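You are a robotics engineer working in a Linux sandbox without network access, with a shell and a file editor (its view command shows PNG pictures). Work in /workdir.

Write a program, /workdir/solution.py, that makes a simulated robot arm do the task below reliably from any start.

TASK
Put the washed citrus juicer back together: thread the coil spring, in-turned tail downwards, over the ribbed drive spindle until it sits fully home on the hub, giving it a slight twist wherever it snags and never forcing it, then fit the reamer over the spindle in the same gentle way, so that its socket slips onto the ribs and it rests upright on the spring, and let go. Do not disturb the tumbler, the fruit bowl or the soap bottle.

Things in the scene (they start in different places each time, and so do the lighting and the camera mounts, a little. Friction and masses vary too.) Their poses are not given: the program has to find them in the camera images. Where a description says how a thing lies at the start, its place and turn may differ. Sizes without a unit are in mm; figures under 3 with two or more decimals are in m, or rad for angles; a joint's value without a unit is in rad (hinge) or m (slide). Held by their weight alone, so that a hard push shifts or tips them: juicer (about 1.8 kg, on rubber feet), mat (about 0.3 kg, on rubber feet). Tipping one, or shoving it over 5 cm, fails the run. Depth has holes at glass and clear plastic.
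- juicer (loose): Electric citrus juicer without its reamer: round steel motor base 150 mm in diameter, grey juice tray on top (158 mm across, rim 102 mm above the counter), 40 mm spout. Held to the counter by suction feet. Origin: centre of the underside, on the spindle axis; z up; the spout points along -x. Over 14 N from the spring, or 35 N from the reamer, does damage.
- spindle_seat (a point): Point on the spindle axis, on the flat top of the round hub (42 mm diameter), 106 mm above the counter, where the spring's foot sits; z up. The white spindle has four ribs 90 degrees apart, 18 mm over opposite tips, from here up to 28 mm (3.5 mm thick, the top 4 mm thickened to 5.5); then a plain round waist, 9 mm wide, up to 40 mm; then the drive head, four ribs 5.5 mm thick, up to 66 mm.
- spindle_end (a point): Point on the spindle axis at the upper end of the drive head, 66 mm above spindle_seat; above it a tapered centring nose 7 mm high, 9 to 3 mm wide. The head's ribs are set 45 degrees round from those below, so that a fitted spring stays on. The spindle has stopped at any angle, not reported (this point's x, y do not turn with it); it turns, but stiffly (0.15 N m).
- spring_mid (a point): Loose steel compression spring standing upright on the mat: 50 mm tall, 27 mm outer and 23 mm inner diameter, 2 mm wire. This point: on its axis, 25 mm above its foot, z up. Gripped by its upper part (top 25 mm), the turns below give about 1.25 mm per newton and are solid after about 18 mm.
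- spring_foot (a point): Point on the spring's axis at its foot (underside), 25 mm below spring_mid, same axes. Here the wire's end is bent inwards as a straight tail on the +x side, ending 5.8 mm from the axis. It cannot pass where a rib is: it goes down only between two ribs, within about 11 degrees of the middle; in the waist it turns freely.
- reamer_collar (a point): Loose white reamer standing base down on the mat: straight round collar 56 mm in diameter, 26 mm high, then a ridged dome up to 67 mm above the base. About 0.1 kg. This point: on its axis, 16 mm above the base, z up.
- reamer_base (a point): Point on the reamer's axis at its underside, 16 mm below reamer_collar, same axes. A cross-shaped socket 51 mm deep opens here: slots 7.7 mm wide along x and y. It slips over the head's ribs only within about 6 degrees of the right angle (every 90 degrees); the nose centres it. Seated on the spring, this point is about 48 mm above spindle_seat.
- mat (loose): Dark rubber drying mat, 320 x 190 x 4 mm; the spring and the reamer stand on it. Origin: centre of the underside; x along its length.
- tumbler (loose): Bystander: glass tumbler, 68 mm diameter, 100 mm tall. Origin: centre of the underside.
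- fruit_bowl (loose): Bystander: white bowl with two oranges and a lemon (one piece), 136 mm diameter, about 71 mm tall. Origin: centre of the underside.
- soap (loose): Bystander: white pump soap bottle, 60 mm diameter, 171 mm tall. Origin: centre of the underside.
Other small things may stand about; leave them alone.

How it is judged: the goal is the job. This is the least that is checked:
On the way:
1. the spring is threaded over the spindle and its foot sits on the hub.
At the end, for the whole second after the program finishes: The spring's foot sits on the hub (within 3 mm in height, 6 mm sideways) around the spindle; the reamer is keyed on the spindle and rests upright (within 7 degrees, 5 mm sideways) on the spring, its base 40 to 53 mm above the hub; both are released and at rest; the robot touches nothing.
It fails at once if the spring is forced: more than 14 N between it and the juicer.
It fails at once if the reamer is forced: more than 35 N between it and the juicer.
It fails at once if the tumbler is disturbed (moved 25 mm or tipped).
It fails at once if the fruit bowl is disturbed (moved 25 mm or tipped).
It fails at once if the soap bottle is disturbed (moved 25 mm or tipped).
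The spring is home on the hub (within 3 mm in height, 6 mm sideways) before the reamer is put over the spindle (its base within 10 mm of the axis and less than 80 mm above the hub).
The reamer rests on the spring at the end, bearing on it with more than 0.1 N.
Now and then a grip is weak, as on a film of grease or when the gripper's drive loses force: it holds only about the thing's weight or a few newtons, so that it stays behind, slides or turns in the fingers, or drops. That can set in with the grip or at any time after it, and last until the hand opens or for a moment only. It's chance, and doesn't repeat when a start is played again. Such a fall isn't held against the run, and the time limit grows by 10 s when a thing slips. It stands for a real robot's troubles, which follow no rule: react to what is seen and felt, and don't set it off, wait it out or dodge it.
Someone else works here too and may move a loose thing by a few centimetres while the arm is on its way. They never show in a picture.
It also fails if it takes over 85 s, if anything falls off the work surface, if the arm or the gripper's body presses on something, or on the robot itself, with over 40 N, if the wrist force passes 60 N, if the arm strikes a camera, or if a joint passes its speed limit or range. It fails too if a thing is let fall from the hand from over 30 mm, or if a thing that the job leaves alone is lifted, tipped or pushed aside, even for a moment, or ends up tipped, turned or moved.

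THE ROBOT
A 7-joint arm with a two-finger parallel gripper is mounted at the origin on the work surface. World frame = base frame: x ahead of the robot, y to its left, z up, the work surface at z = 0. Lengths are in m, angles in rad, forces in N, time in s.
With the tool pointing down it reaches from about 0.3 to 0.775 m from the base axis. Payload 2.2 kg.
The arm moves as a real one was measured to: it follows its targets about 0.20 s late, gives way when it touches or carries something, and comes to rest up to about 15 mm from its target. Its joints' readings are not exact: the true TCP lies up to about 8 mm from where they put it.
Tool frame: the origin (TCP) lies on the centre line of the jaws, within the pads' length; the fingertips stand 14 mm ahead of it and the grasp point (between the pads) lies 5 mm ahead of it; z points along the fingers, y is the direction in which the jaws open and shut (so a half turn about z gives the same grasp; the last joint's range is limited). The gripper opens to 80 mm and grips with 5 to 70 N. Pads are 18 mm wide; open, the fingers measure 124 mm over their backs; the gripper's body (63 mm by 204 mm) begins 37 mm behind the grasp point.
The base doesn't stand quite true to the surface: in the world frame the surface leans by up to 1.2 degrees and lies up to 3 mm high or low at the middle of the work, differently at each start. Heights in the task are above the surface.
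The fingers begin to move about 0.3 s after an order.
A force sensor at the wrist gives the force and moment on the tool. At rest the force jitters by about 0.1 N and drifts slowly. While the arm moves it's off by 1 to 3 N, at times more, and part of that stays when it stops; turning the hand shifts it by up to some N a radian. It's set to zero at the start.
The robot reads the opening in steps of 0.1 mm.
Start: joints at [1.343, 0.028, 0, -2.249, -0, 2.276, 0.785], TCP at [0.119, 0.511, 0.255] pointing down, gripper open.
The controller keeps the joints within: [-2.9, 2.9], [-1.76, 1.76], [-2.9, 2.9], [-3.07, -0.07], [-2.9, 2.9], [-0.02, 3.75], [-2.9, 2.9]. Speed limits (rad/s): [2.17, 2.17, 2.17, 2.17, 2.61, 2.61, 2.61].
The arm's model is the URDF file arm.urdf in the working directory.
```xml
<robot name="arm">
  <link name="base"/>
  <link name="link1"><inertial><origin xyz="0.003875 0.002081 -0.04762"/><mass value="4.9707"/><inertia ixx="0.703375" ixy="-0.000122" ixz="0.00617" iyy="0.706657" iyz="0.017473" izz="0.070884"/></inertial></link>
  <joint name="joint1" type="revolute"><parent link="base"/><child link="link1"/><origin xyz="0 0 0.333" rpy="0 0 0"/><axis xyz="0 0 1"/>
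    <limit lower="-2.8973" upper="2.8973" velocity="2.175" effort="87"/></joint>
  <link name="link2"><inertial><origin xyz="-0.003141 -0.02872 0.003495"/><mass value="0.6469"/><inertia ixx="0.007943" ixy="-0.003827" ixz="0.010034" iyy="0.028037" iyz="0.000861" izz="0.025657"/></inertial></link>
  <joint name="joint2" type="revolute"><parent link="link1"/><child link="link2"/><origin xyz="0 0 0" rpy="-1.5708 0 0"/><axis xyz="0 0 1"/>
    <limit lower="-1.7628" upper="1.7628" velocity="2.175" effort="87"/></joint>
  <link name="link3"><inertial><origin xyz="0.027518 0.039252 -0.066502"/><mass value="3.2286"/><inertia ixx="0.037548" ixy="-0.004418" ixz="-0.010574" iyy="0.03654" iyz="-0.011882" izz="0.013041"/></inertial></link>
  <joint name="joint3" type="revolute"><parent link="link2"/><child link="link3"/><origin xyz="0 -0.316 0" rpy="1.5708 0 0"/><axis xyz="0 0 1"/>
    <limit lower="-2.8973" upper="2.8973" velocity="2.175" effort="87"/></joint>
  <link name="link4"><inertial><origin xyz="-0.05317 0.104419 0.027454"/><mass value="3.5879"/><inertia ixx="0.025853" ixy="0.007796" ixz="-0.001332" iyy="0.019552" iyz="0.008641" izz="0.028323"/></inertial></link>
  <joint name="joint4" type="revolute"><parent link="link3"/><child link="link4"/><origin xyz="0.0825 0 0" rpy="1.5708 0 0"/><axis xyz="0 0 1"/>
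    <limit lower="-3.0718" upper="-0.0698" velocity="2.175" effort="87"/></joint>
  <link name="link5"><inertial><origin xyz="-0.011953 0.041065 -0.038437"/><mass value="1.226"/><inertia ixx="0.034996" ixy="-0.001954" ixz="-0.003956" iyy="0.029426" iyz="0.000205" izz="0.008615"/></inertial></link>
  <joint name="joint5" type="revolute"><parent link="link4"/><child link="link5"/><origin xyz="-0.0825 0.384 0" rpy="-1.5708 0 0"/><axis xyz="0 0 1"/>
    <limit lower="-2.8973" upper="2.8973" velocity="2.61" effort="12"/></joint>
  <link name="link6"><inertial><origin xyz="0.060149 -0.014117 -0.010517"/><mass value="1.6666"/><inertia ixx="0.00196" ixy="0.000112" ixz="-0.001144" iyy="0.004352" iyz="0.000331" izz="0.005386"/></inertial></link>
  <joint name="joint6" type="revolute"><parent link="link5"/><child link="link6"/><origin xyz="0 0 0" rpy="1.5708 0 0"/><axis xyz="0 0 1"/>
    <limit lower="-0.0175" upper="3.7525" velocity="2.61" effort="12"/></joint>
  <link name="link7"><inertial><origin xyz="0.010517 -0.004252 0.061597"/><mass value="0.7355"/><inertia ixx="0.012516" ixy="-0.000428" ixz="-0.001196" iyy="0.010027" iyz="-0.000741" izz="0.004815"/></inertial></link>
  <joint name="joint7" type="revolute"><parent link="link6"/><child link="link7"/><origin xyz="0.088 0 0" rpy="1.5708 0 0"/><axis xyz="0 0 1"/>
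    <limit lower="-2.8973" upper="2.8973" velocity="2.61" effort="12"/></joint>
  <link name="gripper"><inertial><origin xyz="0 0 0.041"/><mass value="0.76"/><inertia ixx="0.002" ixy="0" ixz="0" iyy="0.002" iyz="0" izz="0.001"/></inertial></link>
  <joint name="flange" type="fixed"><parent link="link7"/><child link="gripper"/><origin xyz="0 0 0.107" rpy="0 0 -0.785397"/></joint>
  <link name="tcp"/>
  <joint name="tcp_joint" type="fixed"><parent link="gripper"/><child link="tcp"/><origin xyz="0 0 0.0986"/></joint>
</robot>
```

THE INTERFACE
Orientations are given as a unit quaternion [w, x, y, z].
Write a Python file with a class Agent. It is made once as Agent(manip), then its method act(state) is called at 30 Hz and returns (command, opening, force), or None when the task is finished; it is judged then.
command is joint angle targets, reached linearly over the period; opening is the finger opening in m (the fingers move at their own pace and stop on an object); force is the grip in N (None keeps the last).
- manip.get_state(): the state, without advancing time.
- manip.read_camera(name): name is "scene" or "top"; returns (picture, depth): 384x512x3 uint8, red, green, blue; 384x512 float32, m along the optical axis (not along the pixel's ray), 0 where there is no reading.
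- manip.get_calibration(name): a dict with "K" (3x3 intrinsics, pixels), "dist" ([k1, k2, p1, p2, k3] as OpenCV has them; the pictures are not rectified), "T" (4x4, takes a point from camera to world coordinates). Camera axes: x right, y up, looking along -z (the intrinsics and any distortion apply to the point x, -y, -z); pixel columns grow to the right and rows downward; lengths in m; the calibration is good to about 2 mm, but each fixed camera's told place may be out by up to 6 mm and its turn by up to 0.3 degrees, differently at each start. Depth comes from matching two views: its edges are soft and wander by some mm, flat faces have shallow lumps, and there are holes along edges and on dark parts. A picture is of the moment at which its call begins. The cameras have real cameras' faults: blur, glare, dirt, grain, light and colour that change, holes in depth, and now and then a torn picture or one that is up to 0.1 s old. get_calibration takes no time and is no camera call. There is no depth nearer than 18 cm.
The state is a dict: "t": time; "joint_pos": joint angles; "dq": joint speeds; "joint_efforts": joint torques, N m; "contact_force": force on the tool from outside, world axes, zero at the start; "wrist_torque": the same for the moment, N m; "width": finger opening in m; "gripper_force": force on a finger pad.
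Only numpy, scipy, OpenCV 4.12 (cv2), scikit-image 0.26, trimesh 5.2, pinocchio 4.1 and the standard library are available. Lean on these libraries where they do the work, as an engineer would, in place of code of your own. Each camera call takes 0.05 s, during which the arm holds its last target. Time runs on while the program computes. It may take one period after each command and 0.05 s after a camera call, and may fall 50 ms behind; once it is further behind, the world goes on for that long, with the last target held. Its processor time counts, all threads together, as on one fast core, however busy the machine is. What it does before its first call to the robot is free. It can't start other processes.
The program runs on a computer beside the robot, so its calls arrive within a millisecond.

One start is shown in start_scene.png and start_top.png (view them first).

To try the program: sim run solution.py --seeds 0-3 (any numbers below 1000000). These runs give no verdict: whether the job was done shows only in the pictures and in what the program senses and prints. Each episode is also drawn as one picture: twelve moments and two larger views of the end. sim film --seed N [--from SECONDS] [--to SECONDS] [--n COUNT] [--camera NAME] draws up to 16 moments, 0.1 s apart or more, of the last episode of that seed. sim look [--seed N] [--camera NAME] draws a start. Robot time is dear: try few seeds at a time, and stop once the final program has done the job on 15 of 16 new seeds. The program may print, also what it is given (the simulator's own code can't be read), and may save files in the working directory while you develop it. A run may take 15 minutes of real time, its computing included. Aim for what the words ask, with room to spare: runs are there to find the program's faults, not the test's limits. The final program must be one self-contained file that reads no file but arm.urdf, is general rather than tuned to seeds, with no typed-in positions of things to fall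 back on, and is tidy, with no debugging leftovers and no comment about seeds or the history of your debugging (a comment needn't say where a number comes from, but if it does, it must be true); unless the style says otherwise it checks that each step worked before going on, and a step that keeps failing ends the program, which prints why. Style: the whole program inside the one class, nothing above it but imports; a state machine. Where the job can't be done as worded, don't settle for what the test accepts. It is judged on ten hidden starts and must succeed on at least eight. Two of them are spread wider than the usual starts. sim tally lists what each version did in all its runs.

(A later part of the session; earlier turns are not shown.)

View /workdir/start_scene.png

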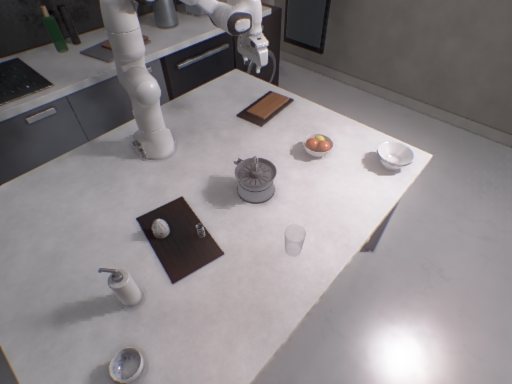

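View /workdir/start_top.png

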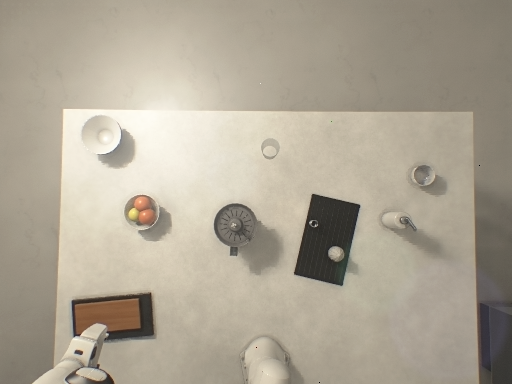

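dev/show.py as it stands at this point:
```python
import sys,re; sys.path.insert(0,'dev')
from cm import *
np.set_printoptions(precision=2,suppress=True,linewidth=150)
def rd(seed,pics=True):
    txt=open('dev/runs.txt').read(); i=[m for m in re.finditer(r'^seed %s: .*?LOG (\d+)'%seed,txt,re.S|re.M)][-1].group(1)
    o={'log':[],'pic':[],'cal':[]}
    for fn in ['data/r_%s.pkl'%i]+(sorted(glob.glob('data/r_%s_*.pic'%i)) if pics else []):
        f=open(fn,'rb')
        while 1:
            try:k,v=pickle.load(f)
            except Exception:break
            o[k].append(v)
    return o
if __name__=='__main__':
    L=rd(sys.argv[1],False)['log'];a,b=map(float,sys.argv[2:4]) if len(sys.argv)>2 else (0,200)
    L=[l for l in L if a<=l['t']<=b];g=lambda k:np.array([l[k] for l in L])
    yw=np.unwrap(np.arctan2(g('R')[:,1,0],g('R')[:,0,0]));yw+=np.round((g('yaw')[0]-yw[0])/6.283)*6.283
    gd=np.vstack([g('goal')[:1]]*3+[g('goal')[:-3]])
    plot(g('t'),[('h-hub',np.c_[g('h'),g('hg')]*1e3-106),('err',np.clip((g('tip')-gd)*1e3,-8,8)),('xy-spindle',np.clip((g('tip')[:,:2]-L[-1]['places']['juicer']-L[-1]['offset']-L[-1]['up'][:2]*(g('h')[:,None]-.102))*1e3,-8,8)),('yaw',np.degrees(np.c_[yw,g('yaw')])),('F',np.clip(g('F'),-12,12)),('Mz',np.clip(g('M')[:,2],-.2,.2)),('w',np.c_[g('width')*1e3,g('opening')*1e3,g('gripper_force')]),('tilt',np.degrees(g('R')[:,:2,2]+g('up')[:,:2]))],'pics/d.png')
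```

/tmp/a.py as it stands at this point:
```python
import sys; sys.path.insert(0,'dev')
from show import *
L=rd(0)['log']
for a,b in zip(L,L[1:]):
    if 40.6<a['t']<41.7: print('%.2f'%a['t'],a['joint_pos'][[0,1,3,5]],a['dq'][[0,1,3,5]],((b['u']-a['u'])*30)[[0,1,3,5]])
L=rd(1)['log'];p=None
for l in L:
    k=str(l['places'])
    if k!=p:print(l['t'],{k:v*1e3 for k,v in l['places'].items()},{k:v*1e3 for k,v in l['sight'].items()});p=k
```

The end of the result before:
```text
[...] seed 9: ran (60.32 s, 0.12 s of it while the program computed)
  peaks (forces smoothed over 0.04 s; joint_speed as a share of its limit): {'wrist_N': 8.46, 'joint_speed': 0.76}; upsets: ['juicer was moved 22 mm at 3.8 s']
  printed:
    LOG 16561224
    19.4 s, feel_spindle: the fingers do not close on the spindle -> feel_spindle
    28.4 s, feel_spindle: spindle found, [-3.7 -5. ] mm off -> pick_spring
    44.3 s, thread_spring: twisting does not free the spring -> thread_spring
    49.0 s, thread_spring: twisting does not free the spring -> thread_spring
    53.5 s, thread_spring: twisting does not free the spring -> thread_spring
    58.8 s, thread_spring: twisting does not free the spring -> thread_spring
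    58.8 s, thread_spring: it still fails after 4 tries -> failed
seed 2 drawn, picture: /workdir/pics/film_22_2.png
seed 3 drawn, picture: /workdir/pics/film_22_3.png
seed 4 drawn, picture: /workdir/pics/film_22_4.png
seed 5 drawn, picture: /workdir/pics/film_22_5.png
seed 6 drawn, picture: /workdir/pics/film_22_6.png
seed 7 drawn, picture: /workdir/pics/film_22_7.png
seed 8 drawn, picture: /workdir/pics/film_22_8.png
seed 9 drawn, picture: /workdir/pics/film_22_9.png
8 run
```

```bash
cd /workdir; cat > /tmp/a.py <<'E'
import sys; sys.path.insert(0,'dev')
from show import *
for s,t in((2,2.9),(3,2.1),(8,2.9),(9,3.8)):
    L=rd(s,False)['log'];l=min(L,key=lambda l:abs(l['t']-t));print(s,(l['tip']-np.r_[L[0]['places']['juicer'],0])*1e3)
for s in range(2,10):
    L=rd(s,False)['log'];o=[];p=0
    for a,b in zip(L,L[1:]):
        if a['gripper_force']>3 and a['opening']<.02 and b['opening']>.02:o.append('%.0f:%.1f/%.0fN'%(a['t'],a['width']*1e3,a['gripper_force']))
    print(s,o)
E
python3 /tmp/a.py; python3 dev/show.py 9 0 50; cp pics/d.png pics/e.png; python3 dev/show.py 4 36 47; cp pics/d.png pics/f.png;python3 dev/show.py 6 0 34
```

View /workdir/pics/e.png

View /workdir/pics/f.png

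View /workdir/pics/d.png

```text
2 [ -1.03  -1.46 209.3 ]
3 [  0.35 174.04 248.8 ]
8 [  3.07  -0.79 197.15]
9 [ -2.52   1.52 202.38]
2 ['5:11.6/6N', '8:17.9/10N', '11:17.9/10N']
3 ['11:17.7/10N', '14:17.7/10N', '19:25.3/8N', '30:25.7/15N', '32:17.8/10N', '37:54.6/8N', '44:55.4/45N']
4 ['5:17.9/10N', '8:17.9/10N', '14:26.6/8N', '25:25.5/15N', '27:16.0/10N', '33:55.4/8N', '45:55.3/45N']
5 ['6:18.0/10N', '9:17.9/10N', '15:25.8/8N', '26:25.7/15N', '27:17.8/10N', '33:56.4/8N', '41:54.2/45N']
6 ['5:17.9/10N', '8:17.9/10N']
7 ['6:16.5/10N', '9:16.5/10N', '14:25.7/8N', '23:26.0/15N', '25:15.8/10N', '31:56.1/8N', '41:53.7/45N']
8 ['8:17.7/10N', '11:17.9/10N', '14:17.9/10N']
9 ['15:17.9/10N', '24:17.3/10N', '27:17.3/10N', '33:25.3/8N']
```

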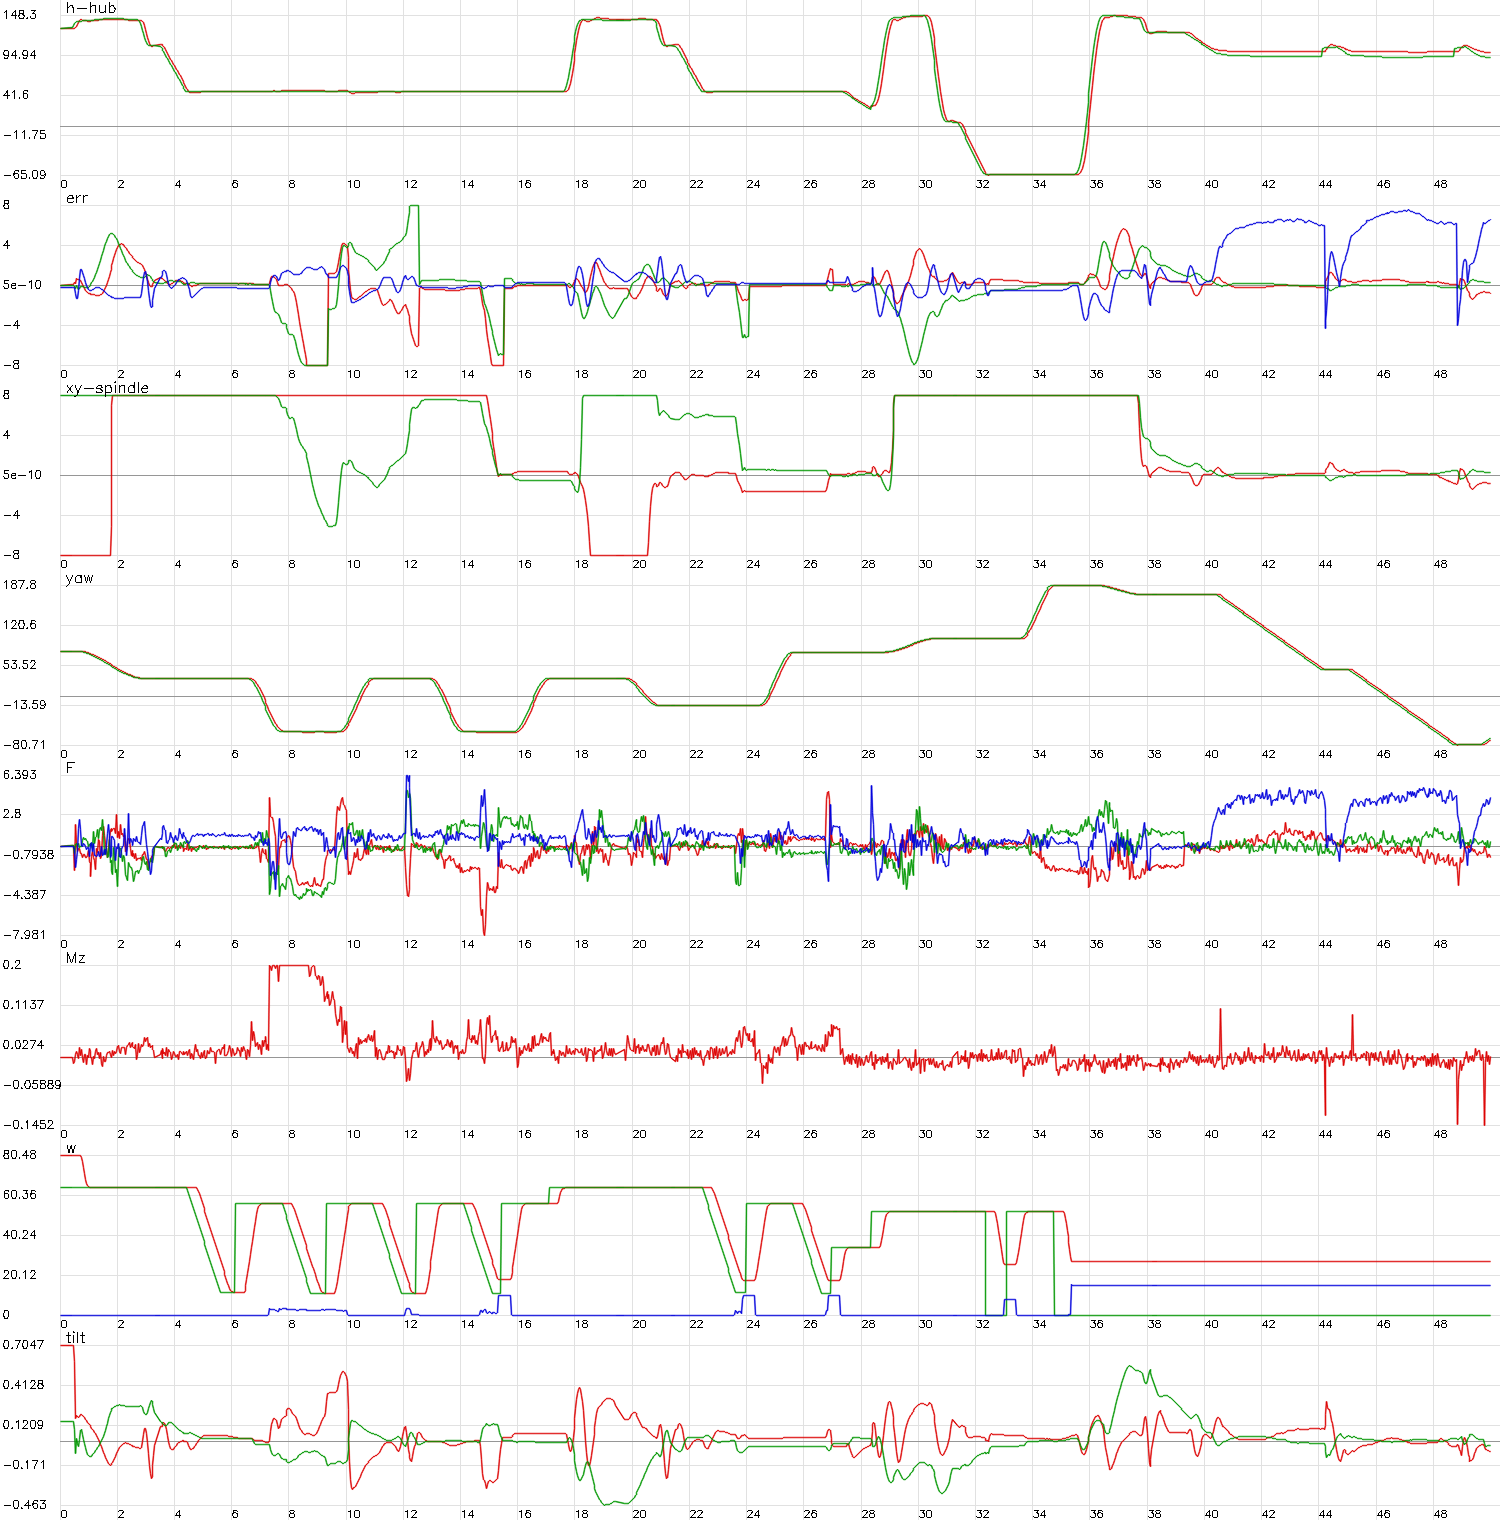

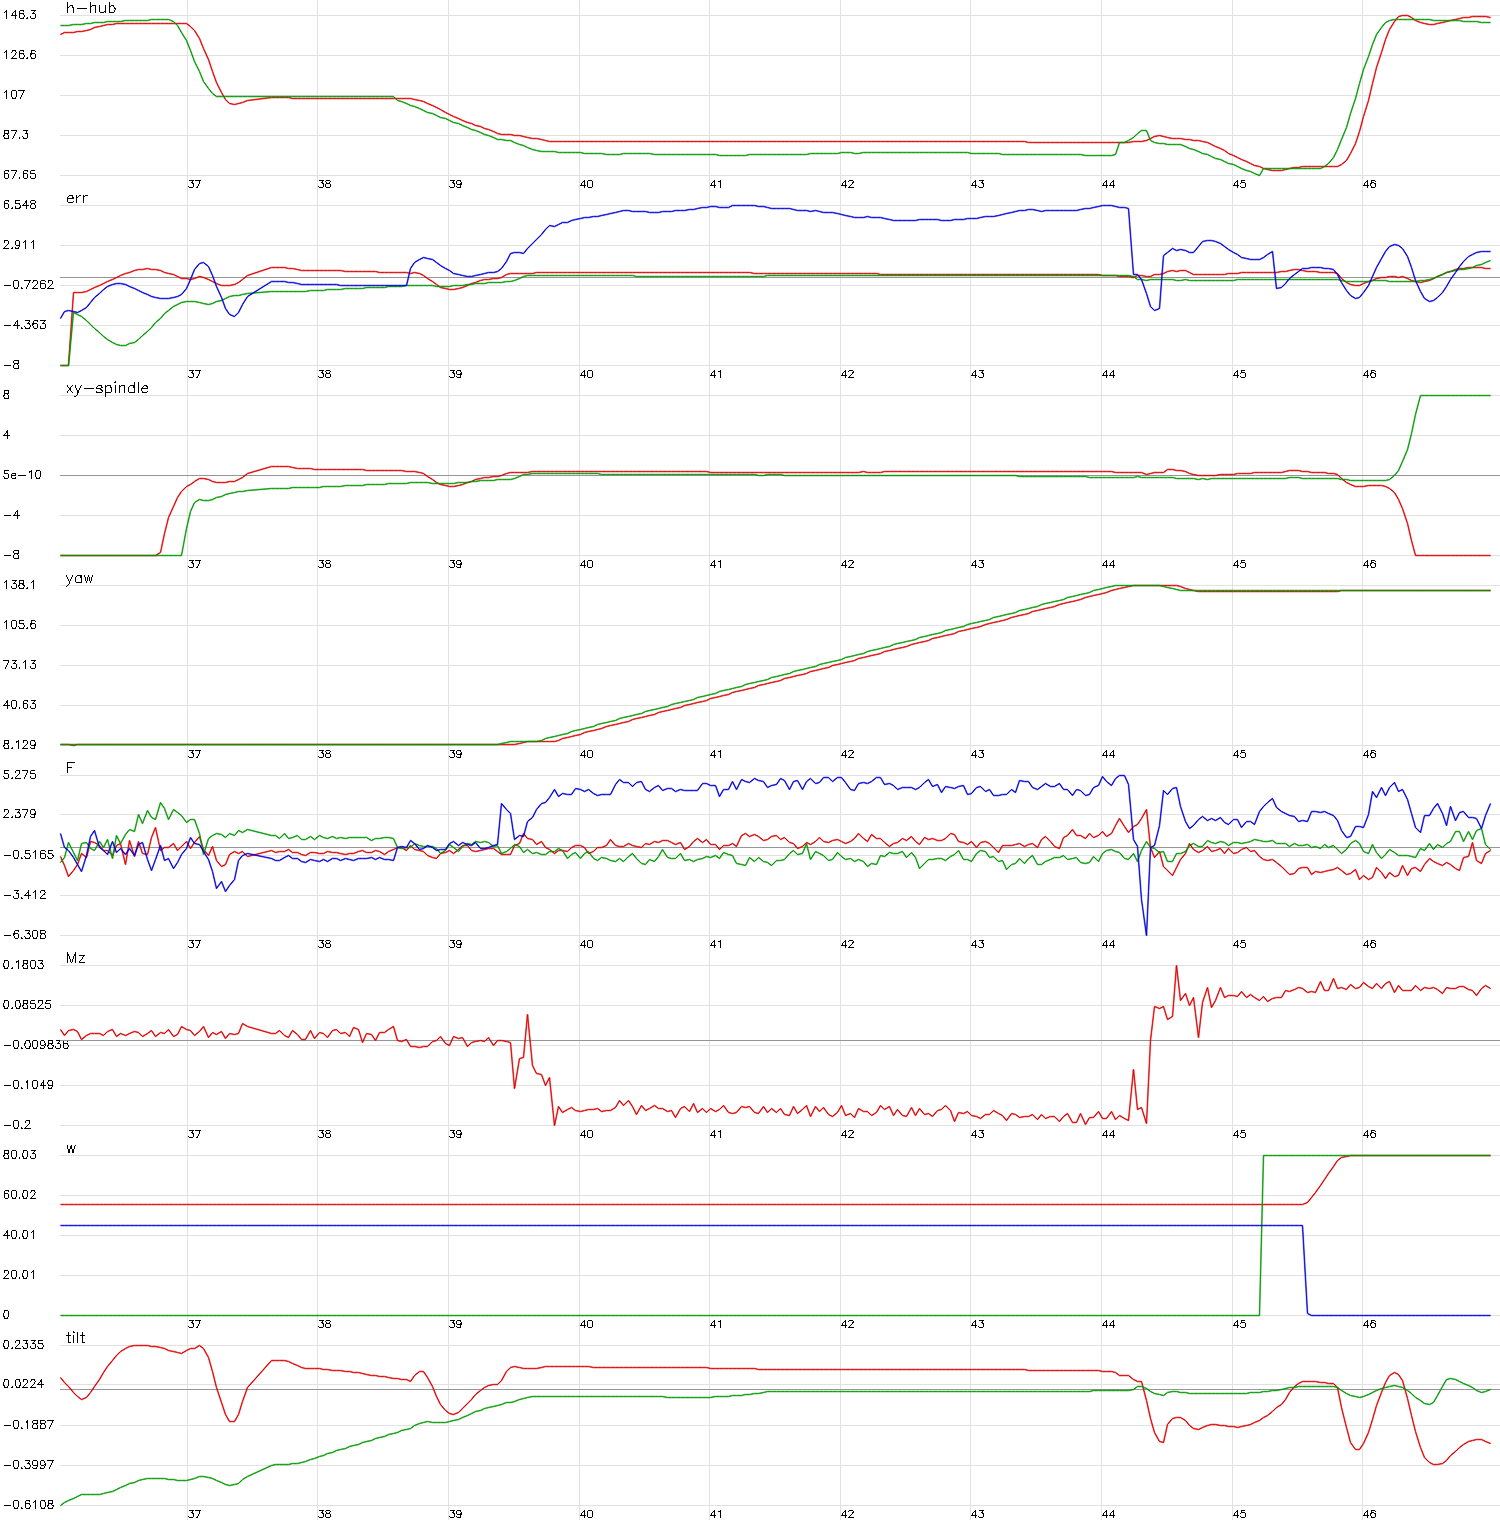

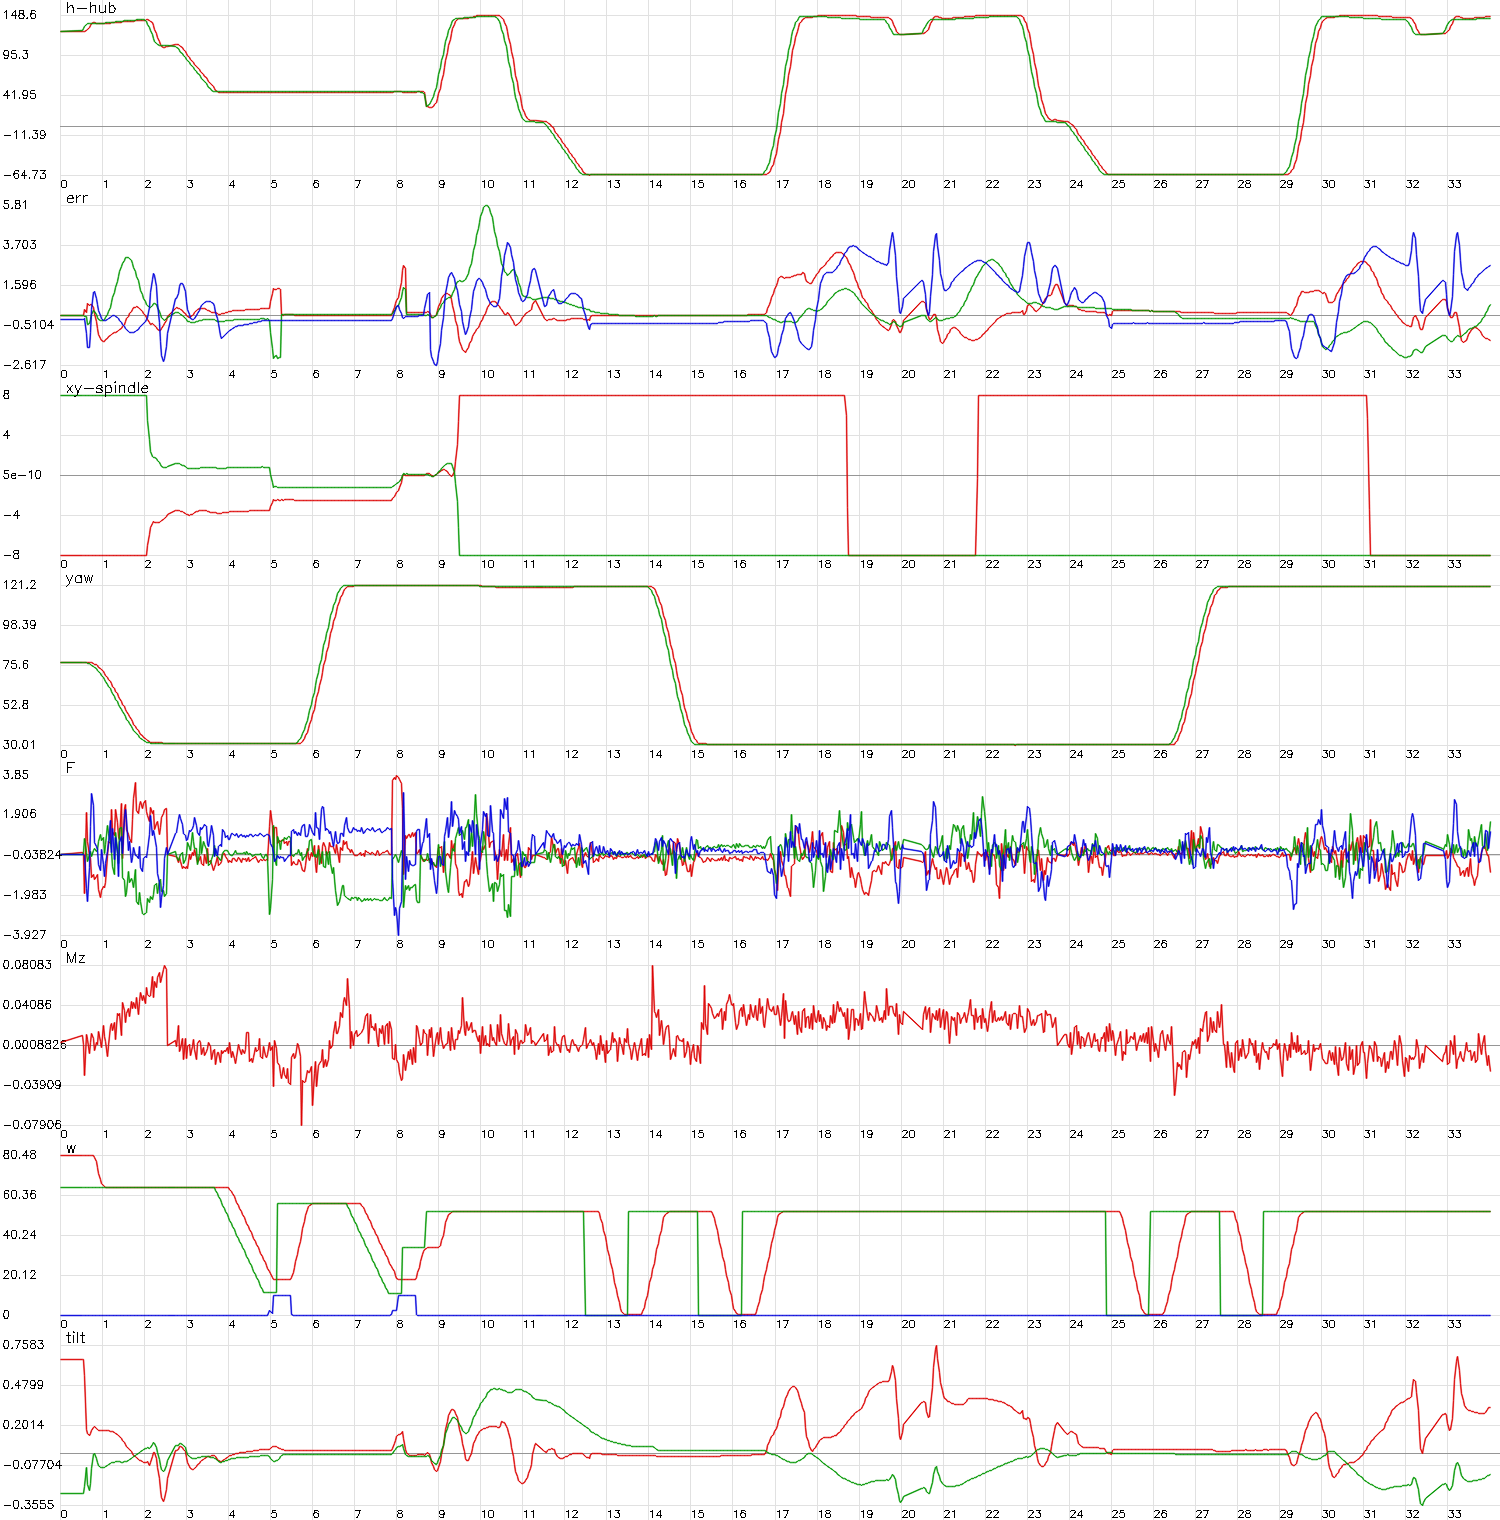

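```bash
cd /workdir; python3 dev/show.py 9 22 36; sim film --seed 9 --from 32 --to 42 --n 12
```

View /workdir/pics/d.png

```text
picture: /workdir/pics/part_0_9.png
```

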